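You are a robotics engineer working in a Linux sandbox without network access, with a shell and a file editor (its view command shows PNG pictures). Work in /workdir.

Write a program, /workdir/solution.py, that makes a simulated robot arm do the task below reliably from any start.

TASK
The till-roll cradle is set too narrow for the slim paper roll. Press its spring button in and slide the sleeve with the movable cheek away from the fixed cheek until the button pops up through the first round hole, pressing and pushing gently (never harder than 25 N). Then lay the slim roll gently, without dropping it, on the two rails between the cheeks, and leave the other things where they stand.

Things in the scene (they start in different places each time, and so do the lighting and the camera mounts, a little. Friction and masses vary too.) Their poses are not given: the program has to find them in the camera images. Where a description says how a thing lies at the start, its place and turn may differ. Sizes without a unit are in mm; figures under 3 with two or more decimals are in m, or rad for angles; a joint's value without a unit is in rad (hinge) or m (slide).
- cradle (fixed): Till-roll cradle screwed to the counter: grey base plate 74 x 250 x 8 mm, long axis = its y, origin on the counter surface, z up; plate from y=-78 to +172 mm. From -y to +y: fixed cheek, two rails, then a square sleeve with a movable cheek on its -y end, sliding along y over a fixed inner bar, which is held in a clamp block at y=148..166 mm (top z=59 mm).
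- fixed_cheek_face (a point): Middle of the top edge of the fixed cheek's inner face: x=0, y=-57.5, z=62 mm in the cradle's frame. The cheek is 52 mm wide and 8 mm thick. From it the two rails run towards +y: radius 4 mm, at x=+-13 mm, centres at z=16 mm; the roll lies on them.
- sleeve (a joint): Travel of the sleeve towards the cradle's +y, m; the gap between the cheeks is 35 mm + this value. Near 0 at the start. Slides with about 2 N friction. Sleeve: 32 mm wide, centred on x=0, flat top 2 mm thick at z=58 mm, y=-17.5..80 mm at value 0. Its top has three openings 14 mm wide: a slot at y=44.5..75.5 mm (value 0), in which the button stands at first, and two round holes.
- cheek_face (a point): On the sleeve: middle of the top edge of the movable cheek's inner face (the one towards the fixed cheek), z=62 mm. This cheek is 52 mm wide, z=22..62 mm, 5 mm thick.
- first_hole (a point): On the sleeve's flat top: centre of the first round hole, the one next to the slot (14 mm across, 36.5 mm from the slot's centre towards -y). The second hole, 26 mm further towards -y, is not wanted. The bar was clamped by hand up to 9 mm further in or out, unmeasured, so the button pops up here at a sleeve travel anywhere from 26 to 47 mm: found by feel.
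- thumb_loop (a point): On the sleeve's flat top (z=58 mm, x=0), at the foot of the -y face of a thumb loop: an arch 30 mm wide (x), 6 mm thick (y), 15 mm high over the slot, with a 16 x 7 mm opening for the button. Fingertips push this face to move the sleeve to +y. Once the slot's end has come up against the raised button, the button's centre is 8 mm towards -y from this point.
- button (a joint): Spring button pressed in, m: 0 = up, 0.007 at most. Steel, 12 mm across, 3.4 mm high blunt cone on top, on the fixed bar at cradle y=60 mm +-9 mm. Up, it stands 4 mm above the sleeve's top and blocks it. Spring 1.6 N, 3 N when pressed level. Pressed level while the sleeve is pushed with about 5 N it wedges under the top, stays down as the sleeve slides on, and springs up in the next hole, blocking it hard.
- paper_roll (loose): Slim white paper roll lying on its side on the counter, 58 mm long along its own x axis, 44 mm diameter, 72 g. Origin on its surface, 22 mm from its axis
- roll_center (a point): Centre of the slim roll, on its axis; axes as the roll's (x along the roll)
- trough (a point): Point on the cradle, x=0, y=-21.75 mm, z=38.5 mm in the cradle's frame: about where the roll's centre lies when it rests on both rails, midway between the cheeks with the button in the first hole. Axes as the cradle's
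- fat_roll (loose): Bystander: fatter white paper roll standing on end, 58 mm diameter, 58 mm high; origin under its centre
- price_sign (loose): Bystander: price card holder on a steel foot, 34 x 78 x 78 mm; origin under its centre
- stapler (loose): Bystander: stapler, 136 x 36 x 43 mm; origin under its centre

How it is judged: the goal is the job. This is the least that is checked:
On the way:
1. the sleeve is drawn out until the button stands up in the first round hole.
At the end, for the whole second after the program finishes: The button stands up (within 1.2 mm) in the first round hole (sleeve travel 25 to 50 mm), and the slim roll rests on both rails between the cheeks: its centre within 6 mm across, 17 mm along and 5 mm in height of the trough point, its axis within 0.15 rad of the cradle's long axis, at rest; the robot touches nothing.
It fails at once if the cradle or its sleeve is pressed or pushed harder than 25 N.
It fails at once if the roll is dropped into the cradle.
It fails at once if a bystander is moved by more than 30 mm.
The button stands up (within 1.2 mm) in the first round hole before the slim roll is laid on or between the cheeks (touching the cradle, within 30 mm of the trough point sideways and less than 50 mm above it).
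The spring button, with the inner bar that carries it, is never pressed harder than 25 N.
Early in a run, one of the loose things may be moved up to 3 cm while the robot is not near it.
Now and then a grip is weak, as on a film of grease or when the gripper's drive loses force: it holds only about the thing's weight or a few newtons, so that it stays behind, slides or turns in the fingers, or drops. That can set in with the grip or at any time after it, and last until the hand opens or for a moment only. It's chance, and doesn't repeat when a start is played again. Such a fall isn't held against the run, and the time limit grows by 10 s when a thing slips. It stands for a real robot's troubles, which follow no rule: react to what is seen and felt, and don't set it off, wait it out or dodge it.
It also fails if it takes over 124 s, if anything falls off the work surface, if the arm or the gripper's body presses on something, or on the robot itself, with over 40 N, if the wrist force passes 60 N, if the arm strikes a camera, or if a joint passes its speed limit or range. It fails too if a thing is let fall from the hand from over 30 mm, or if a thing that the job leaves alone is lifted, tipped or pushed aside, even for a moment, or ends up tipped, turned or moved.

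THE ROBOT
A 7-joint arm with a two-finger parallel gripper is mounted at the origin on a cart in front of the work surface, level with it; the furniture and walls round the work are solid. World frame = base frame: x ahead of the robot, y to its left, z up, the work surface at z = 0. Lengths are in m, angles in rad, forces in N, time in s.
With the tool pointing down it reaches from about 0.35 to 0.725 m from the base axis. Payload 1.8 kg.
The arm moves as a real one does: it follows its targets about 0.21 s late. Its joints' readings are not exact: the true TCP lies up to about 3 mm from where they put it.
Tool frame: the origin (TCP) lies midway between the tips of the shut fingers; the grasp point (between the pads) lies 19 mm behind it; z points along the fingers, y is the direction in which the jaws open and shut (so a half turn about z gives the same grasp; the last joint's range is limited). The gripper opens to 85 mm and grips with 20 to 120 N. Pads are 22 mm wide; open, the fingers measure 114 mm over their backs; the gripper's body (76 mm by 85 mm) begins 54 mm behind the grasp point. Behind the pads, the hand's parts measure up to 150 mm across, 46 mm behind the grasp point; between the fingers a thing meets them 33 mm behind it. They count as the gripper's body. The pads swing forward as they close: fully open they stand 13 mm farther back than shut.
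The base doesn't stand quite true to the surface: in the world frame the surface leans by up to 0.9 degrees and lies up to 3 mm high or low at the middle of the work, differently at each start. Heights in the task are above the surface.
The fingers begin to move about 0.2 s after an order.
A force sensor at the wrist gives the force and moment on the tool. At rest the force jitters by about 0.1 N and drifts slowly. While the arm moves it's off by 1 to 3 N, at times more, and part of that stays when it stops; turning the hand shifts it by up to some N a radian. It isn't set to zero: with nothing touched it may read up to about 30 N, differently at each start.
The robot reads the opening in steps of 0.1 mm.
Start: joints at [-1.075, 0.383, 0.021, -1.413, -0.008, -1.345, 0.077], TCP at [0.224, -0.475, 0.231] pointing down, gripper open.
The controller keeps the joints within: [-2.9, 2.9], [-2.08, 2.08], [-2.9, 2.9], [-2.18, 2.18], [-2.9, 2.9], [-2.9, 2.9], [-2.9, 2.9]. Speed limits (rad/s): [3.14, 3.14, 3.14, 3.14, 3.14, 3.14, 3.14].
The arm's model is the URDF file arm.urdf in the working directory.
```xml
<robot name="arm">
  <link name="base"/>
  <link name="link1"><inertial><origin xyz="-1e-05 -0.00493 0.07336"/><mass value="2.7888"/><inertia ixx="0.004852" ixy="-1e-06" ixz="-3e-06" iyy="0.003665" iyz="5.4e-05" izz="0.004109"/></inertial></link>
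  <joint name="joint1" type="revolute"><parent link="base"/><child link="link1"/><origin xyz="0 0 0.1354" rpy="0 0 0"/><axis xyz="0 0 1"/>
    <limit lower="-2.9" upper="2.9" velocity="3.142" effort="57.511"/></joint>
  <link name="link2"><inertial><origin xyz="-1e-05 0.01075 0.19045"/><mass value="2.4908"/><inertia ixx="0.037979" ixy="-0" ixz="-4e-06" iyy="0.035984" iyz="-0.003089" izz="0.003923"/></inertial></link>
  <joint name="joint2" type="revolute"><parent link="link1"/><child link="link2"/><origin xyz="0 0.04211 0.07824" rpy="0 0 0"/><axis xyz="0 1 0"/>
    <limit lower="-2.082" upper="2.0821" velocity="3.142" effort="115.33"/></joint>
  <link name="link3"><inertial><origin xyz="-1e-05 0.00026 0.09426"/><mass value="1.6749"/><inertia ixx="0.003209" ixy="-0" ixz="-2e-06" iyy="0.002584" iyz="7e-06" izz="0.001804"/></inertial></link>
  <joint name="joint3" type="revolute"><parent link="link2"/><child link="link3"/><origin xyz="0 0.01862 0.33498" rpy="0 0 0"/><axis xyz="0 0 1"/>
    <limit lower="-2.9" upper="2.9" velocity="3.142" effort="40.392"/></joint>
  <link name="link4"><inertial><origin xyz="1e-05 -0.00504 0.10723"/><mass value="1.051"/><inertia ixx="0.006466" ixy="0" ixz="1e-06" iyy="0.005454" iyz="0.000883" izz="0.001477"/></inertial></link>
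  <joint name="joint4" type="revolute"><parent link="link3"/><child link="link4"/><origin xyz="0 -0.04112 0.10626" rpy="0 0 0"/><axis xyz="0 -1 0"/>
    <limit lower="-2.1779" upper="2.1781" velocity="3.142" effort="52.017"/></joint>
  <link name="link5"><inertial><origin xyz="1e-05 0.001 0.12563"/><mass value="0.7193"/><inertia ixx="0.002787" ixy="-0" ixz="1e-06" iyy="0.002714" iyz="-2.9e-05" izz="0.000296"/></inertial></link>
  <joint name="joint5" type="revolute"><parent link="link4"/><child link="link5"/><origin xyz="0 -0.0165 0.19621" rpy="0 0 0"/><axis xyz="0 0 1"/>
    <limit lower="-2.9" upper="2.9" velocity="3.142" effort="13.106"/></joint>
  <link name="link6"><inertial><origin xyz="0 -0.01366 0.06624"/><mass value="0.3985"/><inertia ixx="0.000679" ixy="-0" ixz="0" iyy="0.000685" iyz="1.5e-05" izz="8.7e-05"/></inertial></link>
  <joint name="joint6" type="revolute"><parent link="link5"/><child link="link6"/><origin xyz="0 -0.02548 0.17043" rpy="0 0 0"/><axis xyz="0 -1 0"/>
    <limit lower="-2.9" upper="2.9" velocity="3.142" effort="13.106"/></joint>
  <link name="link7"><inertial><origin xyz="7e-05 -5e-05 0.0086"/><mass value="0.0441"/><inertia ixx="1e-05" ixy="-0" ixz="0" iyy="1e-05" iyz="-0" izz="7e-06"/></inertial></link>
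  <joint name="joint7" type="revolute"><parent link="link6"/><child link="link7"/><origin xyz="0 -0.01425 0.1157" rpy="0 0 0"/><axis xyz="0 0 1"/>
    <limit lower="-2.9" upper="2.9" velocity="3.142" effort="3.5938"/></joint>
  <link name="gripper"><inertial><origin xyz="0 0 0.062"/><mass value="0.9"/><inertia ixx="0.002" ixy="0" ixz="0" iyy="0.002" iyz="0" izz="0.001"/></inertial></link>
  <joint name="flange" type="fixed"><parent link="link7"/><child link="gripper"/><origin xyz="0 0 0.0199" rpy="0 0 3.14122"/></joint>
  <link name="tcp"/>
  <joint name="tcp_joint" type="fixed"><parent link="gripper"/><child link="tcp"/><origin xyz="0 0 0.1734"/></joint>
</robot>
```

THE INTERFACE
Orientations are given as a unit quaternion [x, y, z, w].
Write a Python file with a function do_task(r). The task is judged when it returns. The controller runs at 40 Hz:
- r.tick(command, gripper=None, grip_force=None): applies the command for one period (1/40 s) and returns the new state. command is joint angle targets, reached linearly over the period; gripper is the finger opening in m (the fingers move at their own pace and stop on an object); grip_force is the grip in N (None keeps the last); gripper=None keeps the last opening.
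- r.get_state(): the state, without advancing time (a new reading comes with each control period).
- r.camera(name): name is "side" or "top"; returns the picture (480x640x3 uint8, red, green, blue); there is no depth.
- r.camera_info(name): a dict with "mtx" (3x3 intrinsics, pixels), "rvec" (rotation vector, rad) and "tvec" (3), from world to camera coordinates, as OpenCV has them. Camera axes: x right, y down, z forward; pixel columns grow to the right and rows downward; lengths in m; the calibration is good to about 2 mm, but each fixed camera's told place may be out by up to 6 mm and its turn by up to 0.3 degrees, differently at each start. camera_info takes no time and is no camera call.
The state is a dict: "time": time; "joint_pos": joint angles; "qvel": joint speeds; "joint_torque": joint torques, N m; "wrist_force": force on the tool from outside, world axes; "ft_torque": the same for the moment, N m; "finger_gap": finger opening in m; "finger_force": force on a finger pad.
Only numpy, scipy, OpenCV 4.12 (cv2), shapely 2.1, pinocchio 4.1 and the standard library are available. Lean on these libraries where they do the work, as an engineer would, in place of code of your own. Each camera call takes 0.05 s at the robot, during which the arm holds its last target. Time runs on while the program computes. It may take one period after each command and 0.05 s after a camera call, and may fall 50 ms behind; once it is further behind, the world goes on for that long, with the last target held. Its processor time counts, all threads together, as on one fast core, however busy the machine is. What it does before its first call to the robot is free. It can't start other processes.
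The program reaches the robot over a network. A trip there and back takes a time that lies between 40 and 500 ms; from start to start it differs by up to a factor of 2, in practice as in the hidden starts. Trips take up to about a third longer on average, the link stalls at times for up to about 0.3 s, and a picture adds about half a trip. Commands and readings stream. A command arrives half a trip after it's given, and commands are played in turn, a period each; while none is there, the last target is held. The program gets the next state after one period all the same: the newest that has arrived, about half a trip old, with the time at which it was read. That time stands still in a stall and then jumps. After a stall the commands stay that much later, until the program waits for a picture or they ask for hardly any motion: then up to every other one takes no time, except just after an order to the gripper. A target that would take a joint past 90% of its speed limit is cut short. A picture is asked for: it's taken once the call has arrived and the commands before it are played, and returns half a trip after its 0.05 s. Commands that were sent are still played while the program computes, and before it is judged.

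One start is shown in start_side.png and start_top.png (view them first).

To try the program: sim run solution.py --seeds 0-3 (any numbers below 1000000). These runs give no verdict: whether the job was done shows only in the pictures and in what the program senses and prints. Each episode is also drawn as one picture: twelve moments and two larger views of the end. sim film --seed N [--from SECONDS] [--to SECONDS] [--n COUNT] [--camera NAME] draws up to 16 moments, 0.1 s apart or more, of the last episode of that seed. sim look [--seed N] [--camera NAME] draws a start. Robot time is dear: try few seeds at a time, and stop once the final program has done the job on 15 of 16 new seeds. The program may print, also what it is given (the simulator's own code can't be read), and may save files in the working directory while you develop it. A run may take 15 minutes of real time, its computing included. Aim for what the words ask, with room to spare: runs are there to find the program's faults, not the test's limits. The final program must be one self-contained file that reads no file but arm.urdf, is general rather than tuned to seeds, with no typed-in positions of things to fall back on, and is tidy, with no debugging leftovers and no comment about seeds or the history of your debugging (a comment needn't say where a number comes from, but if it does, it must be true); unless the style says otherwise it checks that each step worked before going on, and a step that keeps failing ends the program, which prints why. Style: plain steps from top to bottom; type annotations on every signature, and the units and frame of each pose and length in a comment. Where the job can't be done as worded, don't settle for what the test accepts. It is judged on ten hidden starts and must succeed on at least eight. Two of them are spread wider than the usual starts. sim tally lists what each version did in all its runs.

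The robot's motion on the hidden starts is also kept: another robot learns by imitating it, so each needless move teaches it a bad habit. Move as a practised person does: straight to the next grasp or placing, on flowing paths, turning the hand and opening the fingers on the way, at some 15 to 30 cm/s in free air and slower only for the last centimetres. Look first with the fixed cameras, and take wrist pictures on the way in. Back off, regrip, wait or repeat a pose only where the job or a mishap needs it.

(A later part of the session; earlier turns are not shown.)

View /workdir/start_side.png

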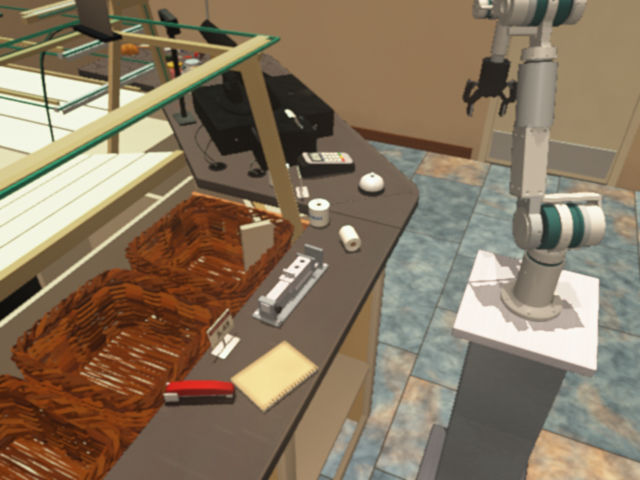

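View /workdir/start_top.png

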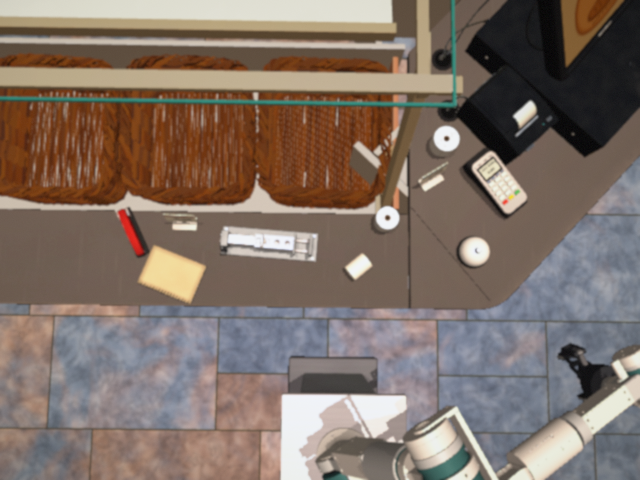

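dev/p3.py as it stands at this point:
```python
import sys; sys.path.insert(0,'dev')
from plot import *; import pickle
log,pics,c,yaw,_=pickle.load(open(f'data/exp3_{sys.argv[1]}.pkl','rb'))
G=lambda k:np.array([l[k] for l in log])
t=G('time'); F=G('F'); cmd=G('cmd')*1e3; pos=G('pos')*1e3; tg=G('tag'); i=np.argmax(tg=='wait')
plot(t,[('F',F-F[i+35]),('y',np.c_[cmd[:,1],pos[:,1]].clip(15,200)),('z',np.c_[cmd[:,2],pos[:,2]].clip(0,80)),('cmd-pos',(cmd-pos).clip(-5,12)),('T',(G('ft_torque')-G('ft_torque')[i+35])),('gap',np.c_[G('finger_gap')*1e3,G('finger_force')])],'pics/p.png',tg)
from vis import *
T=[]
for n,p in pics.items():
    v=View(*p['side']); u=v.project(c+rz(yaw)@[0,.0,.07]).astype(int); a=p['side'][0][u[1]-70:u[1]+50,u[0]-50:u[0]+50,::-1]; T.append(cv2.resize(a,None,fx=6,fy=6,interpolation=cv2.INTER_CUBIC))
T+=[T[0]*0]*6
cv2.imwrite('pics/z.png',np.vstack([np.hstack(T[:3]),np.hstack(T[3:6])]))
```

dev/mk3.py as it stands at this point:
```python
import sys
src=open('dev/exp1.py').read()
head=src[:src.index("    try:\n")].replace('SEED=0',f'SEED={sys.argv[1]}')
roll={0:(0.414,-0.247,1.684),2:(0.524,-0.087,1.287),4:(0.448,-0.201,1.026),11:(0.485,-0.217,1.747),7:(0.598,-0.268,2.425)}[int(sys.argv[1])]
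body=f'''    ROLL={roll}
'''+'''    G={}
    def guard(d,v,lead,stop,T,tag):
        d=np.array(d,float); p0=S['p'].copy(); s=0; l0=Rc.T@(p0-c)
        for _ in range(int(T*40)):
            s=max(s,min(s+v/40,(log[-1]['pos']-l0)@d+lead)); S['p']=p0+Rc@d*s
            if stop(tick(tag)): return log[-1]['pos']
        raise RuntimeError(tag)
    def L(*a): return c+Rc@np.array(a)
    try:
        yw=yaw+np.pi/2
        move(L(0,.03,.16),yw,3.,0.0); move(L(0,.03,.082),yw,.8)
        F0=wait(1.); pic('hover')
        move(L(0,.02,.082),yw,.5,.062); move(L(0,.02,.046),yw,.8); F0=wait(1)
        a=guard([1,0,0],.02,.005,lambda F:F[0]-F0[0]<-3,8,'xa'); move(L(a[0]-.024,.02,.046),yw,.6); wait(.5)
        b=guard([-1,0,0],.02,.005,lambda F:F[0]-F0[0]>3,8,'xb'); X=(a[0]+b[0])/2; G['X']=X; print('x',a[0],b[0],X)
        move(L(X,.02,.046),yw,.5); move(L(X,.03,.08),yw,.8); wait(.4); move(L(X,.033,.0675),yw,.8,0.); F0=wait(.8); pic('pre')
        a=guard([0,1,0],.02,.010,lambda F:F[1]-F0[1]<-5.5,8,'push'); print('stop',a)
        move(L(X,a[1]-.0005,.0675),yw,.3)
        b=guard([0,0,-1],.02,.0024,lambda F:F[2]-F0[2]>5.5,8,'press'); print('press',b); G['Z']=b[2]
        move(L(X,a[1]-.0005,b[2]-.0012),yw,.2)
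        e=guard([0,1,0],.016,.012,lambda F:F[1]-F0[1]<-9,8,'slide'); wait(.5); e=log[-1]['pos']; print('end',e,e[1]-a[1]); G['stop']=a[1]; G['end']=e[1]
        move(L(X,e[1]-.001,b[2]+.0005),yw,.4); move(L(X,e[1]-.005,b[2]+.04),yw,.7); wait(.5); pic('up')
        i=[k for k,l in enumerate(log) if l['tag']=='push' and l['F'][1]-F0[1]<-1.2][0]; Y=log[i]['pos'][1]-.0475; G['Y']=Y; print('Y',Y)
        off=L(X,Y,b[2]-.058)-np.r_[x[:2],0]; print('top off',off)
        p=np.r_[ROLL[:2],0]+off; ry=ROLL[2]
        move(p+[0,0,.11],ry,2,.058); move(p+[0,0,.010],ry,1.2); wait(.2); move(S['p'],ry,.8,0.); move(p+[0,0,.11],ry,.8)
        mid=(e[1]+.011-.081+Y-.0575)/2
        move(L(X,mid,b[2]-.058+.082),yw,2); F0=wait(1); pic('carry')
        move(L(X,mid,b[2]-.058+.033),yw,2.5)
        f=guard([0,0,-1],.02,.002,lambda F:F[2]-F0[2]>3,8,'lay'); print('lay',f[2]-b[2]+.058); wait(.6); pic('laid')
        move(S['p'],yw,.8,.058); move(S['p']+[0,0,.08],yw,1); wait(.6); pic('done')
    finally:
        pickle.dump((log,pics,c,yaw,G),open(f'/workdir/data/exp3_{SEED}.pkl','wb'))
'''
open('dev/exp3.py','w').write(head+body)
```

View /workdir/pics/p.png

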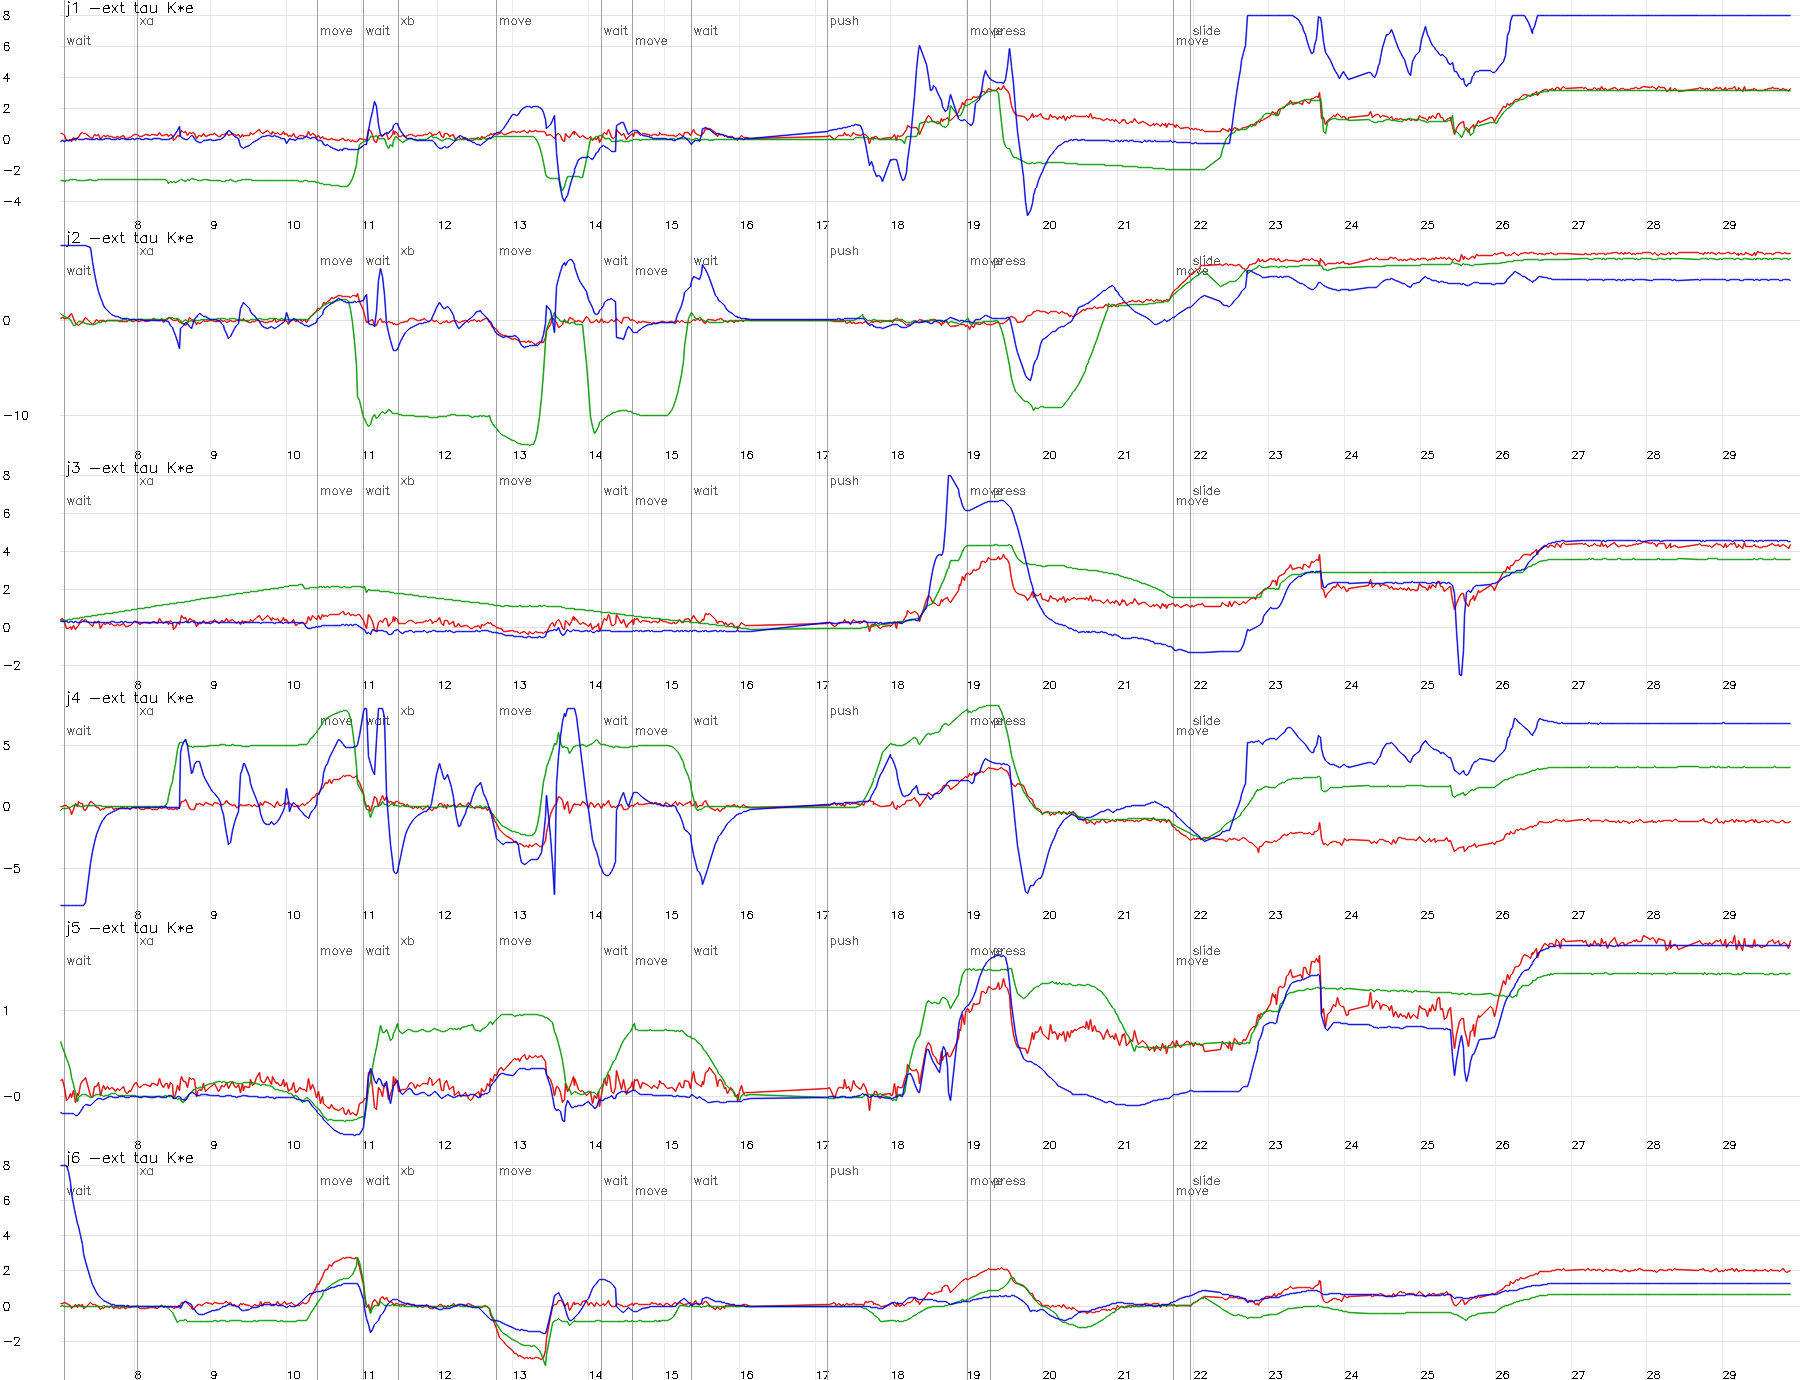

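```bash
cd /workdir; python - <<'E'
s=open('dev/mk3.py').read()
s=s.replace("s=max(s,min(s+v/40,(log[-1]['pos']-l0)@d+lead))","s=max(s+lead/4/40,min(s+v/40,(log[-1]['pos']-l0)@d+lead))")
s=s.replace("move(L(X,a[1]-.0005,.0675),yw,.3)","move(L(X,a[1]-.001,.0675),yw,.3)")
s=s.replace(".02,.0024,lambda F:F[2]-F0[2]>5.5",".02,.0018,lambda F:F[2]-F0[2]>6.")
s=s.replace("move(L(X,a[1]-.0005,b[2]-.0012),yw,.2)","move(L(X,a[1]-.001,b[2]-.0004),yw,.2)")
s=s.replace(".016,.012,lambda F:F[1]-F0[1]<-9,",".014,.013,lambda F:F[1]-F0[1]<(-6.5 if log[-1]['pos'][1]>a[1]+.015 else -12),")
s=s.replace("[0,1,0],.02,.010,","[0,1,0],.014,.012,")
open('dev/mk3.py','w').write(s)
E
for s in 2 11 4; do python dev/mk3.py $s; sim run dev/exp3.py --seeds $s | grep -v "e-0[0-9]\]\|'q'"; python dev/p3.py $s; cp pics/z.png pics/z_$s.png; cp pics/p.png pics/p_$s.png; done
```

View /workdir/pics/p_11.png

View /workdir/pics/z_11.png

View /workdir/pics/z_2.png

```text
seed 2: ran (51.07 s, 0.07 s of it while the program computed)
  peaks (forces smoothed over 0.04 s; joint_speed as a share of its limit): {'wrist_N': 52.75, 'joint_speed': 0.55}
  printed:
           -1.3475626 ,  0.07804422]), 'p': array([ 0.23018301, -0.47076053,  0.23058628]), 'yaw': np.float64(2.0151986267841746)} [[ 0.42996169 -0.90279071  0.01009317]
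     [-0.90283843 -0.42988161  0.00919571]
     [-0.00396294 -0.01306631 -0.99990678]]
    x 0.011247034732615143 -0.018825956002386176 -0.0037894606348855163
    stop [-0.00267156  0.04902789  0.06932647]
    press [-0.00263744  0.04904386  0.06933653]
    end [-0.00247675  0.04926487  0.06956286] 0.0002369781023172507
    Y -0.014470285054949142
    top off [-0.00707093 -0.00932561  0.01133653]
    lay 0.04812531950969854
seed 2 drawn, picture: /workdir/pics/film_18_2.png
1 run
seed 11: ran (44.64 s, 0.05 s of it while the program computed)
  peaks (forces smoothed over 0.04 s; joint_speed as a share of its limit): {'wrist_N': 50.65, 'joint_speed': 0.72}
  printed:
           -1.34626215,  0.07239411]), 'p': array([ 0.22951714, -0.47151386,  0.23058441]), 'yaw': np.float64(2.0188030238718864)} [[ 0.4331997  -0.90123174  0.01092606]
     [-0.90129421 -0.43313107  0.0081374 ]
     [-0.00260127 -0.01337271 -0.9999072 ]]
    x 0.013501997583319929 -0.016613690773763092 -0.0015558465952215817
    stop [-0.00051001  0.05941283  0.06768014]
    press [-0.00042579  0.05959619  0.06767422]
    end [-0.00036128  0.05970717  0.06763549] 0.0002943398168577596
    Y -0.001549553370536895
    top off [ 0.00597766 -0.00075869  0.00967422]
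    lay 0.04640330510939668
seed 11 drawn, picture: /workdir/pics/film_19_11.png
1 run
seed 4: stopped at 38.39 s: the program stopped with an error, or used up its computing time (38.39 s)
  peaks (forces smoothed over 0.04 s; joint_speed as a share of its limit): {'wrist_N': 13.43, 'joint_speed': 0.38}
  printed:
    Traceback (most recent call last):
      File "/workdir/dev/exp3.py", line 57, in do_task
        e=guard([0,1,0],.014,.013,lambda F:F[1]-F0[1]<(-6.5 if log[-1]['pos'][1]>a[1]+.015 else -12),8,'slide'); wait(.5); e=log[-1]['pos']; print('end',e,e[1]-a[1]); G['stop']=a[1]; G['end']=e[1]
      File "/workdir/dev/exp3.py", line 43, in guard
        raise RuntimeError(tag)
    RuntimeError: slide
    x 0.018061750794977353 -0.011962276574645615 0.003049737110165869
    stop [0.00350125 0.06069243 0.06787489]
    press [0.00289218 0.06064191 0.05986555]
seed 4 drawn, picture: /workdir/pics/film_20_4.png
1 run
```

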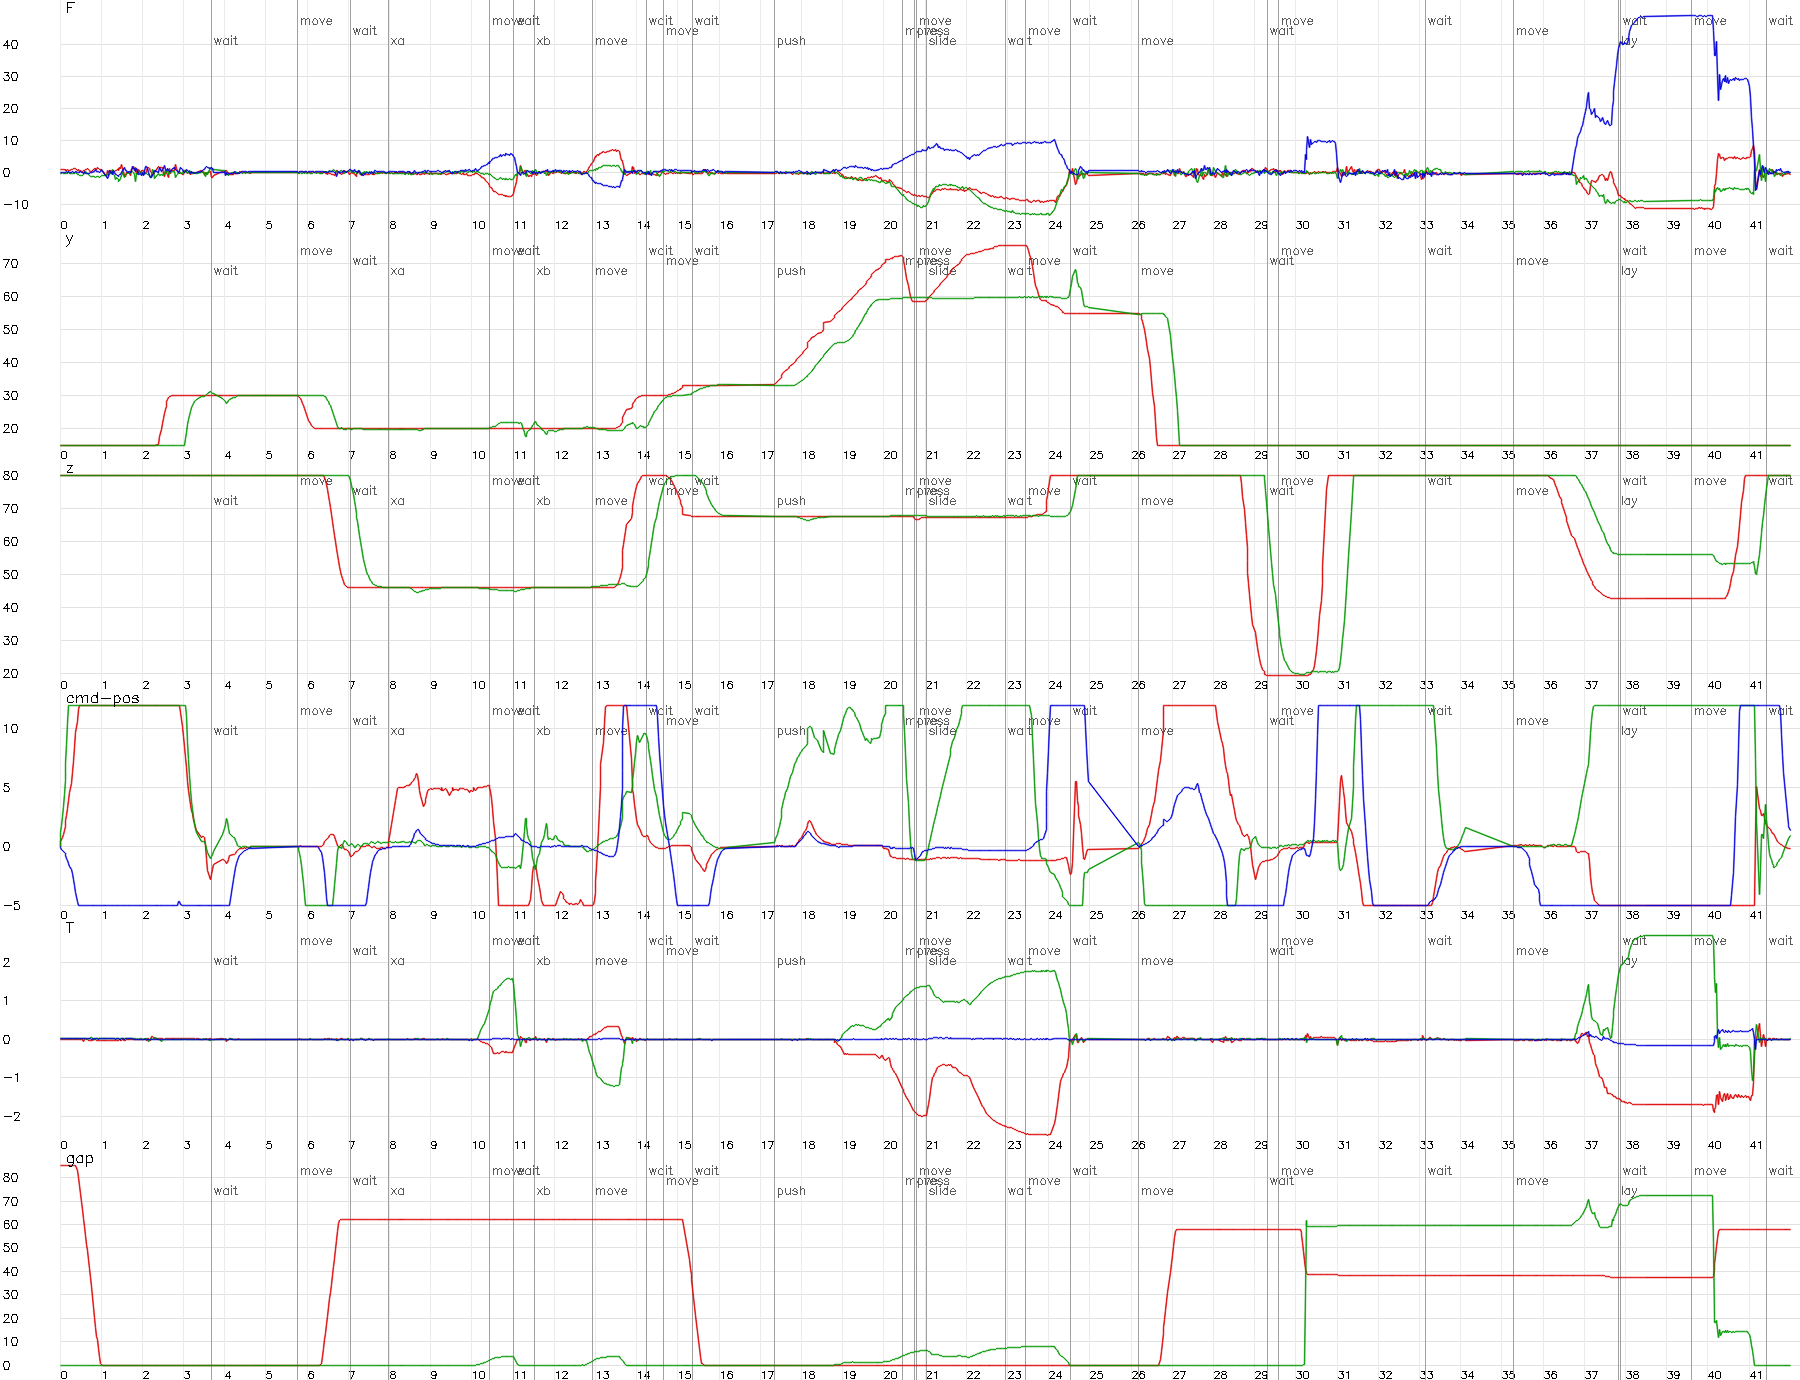

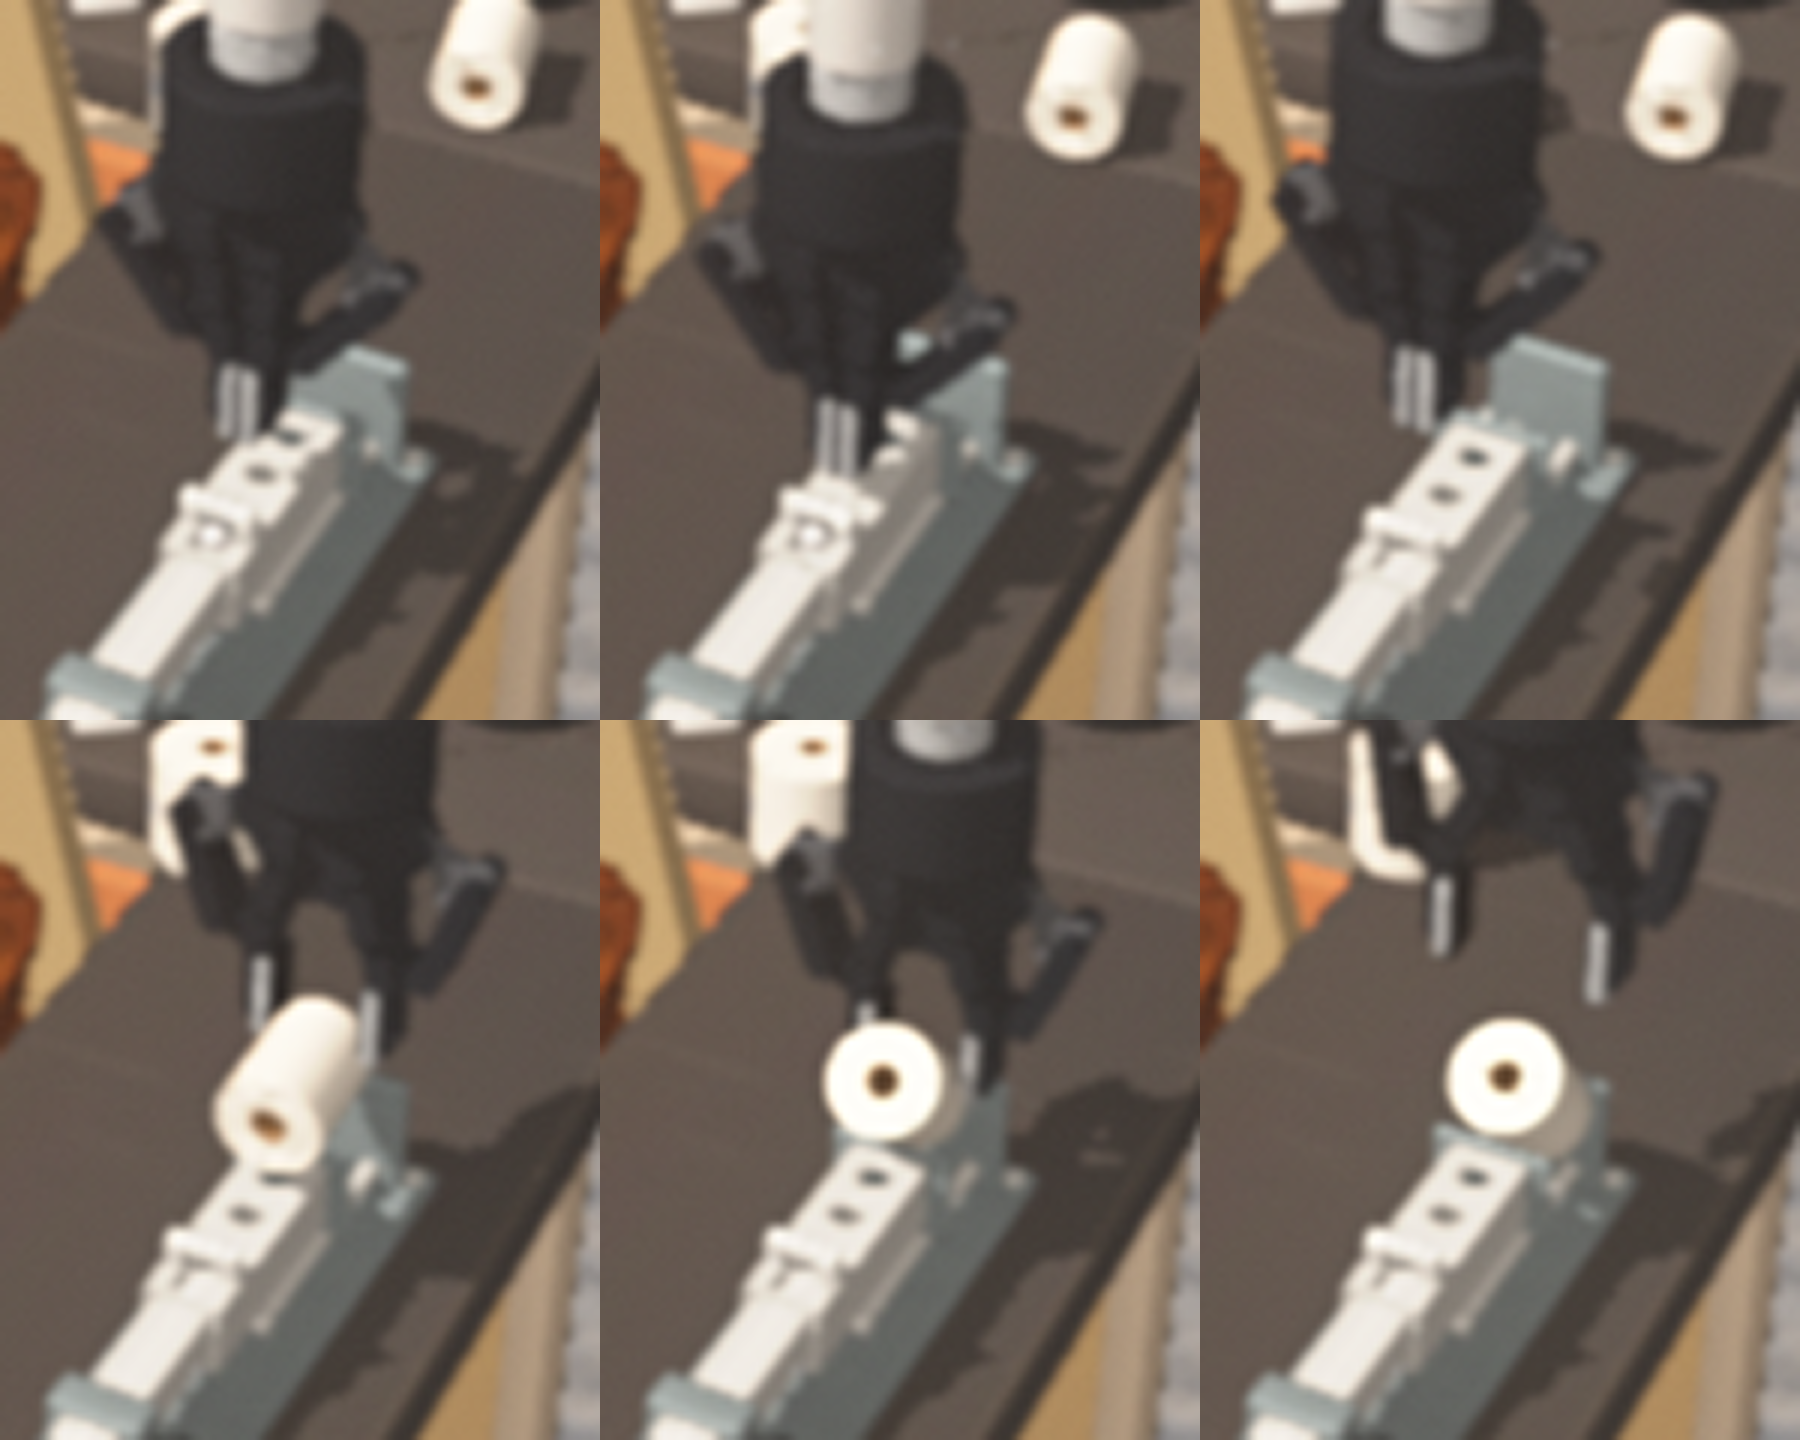

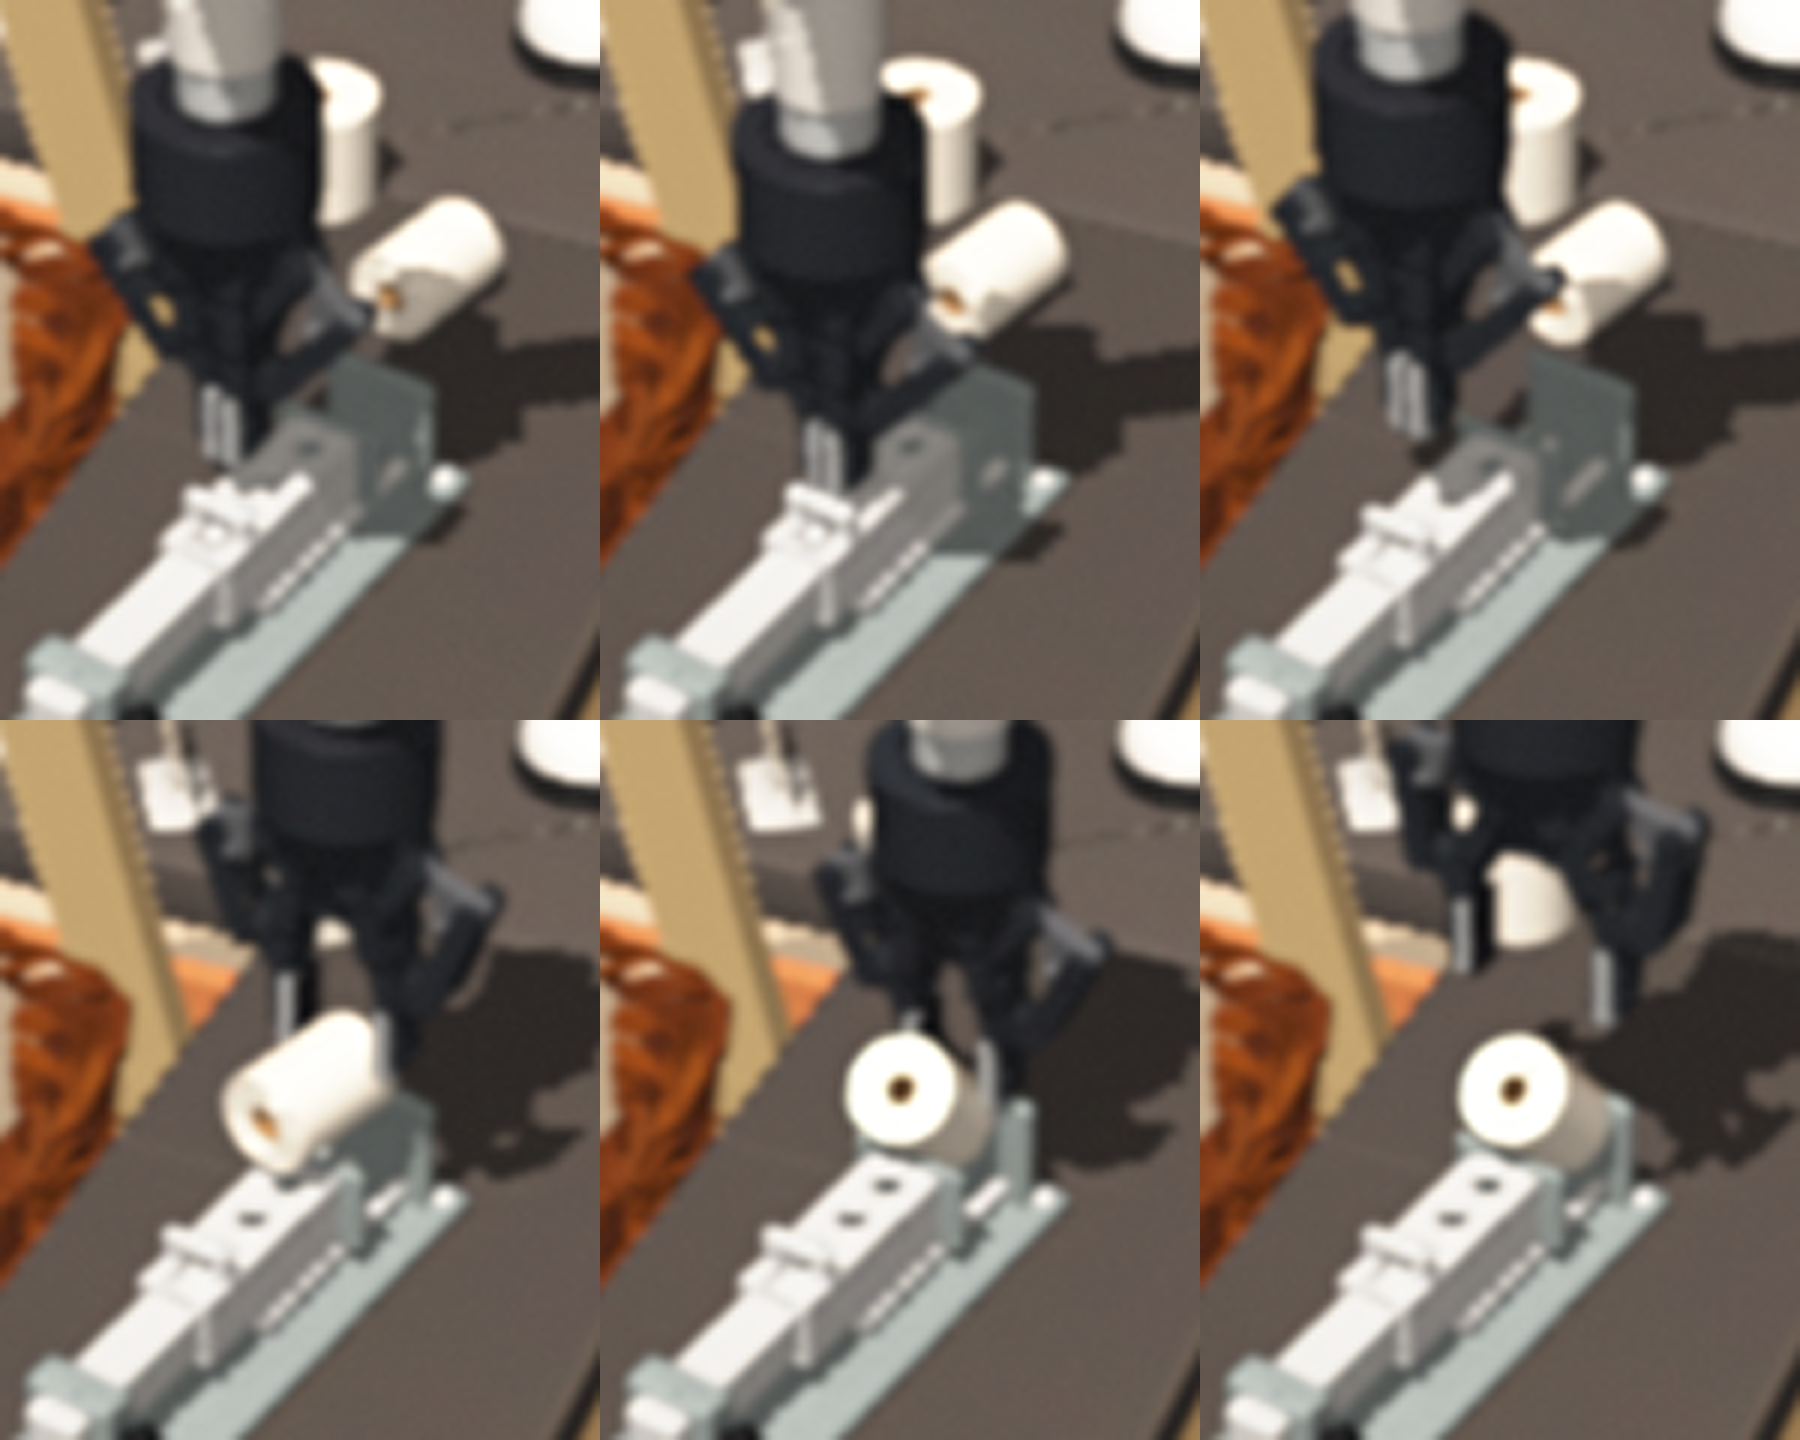

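View /workdir/pics/p_4.png

View /workdir/pics/p_2.png

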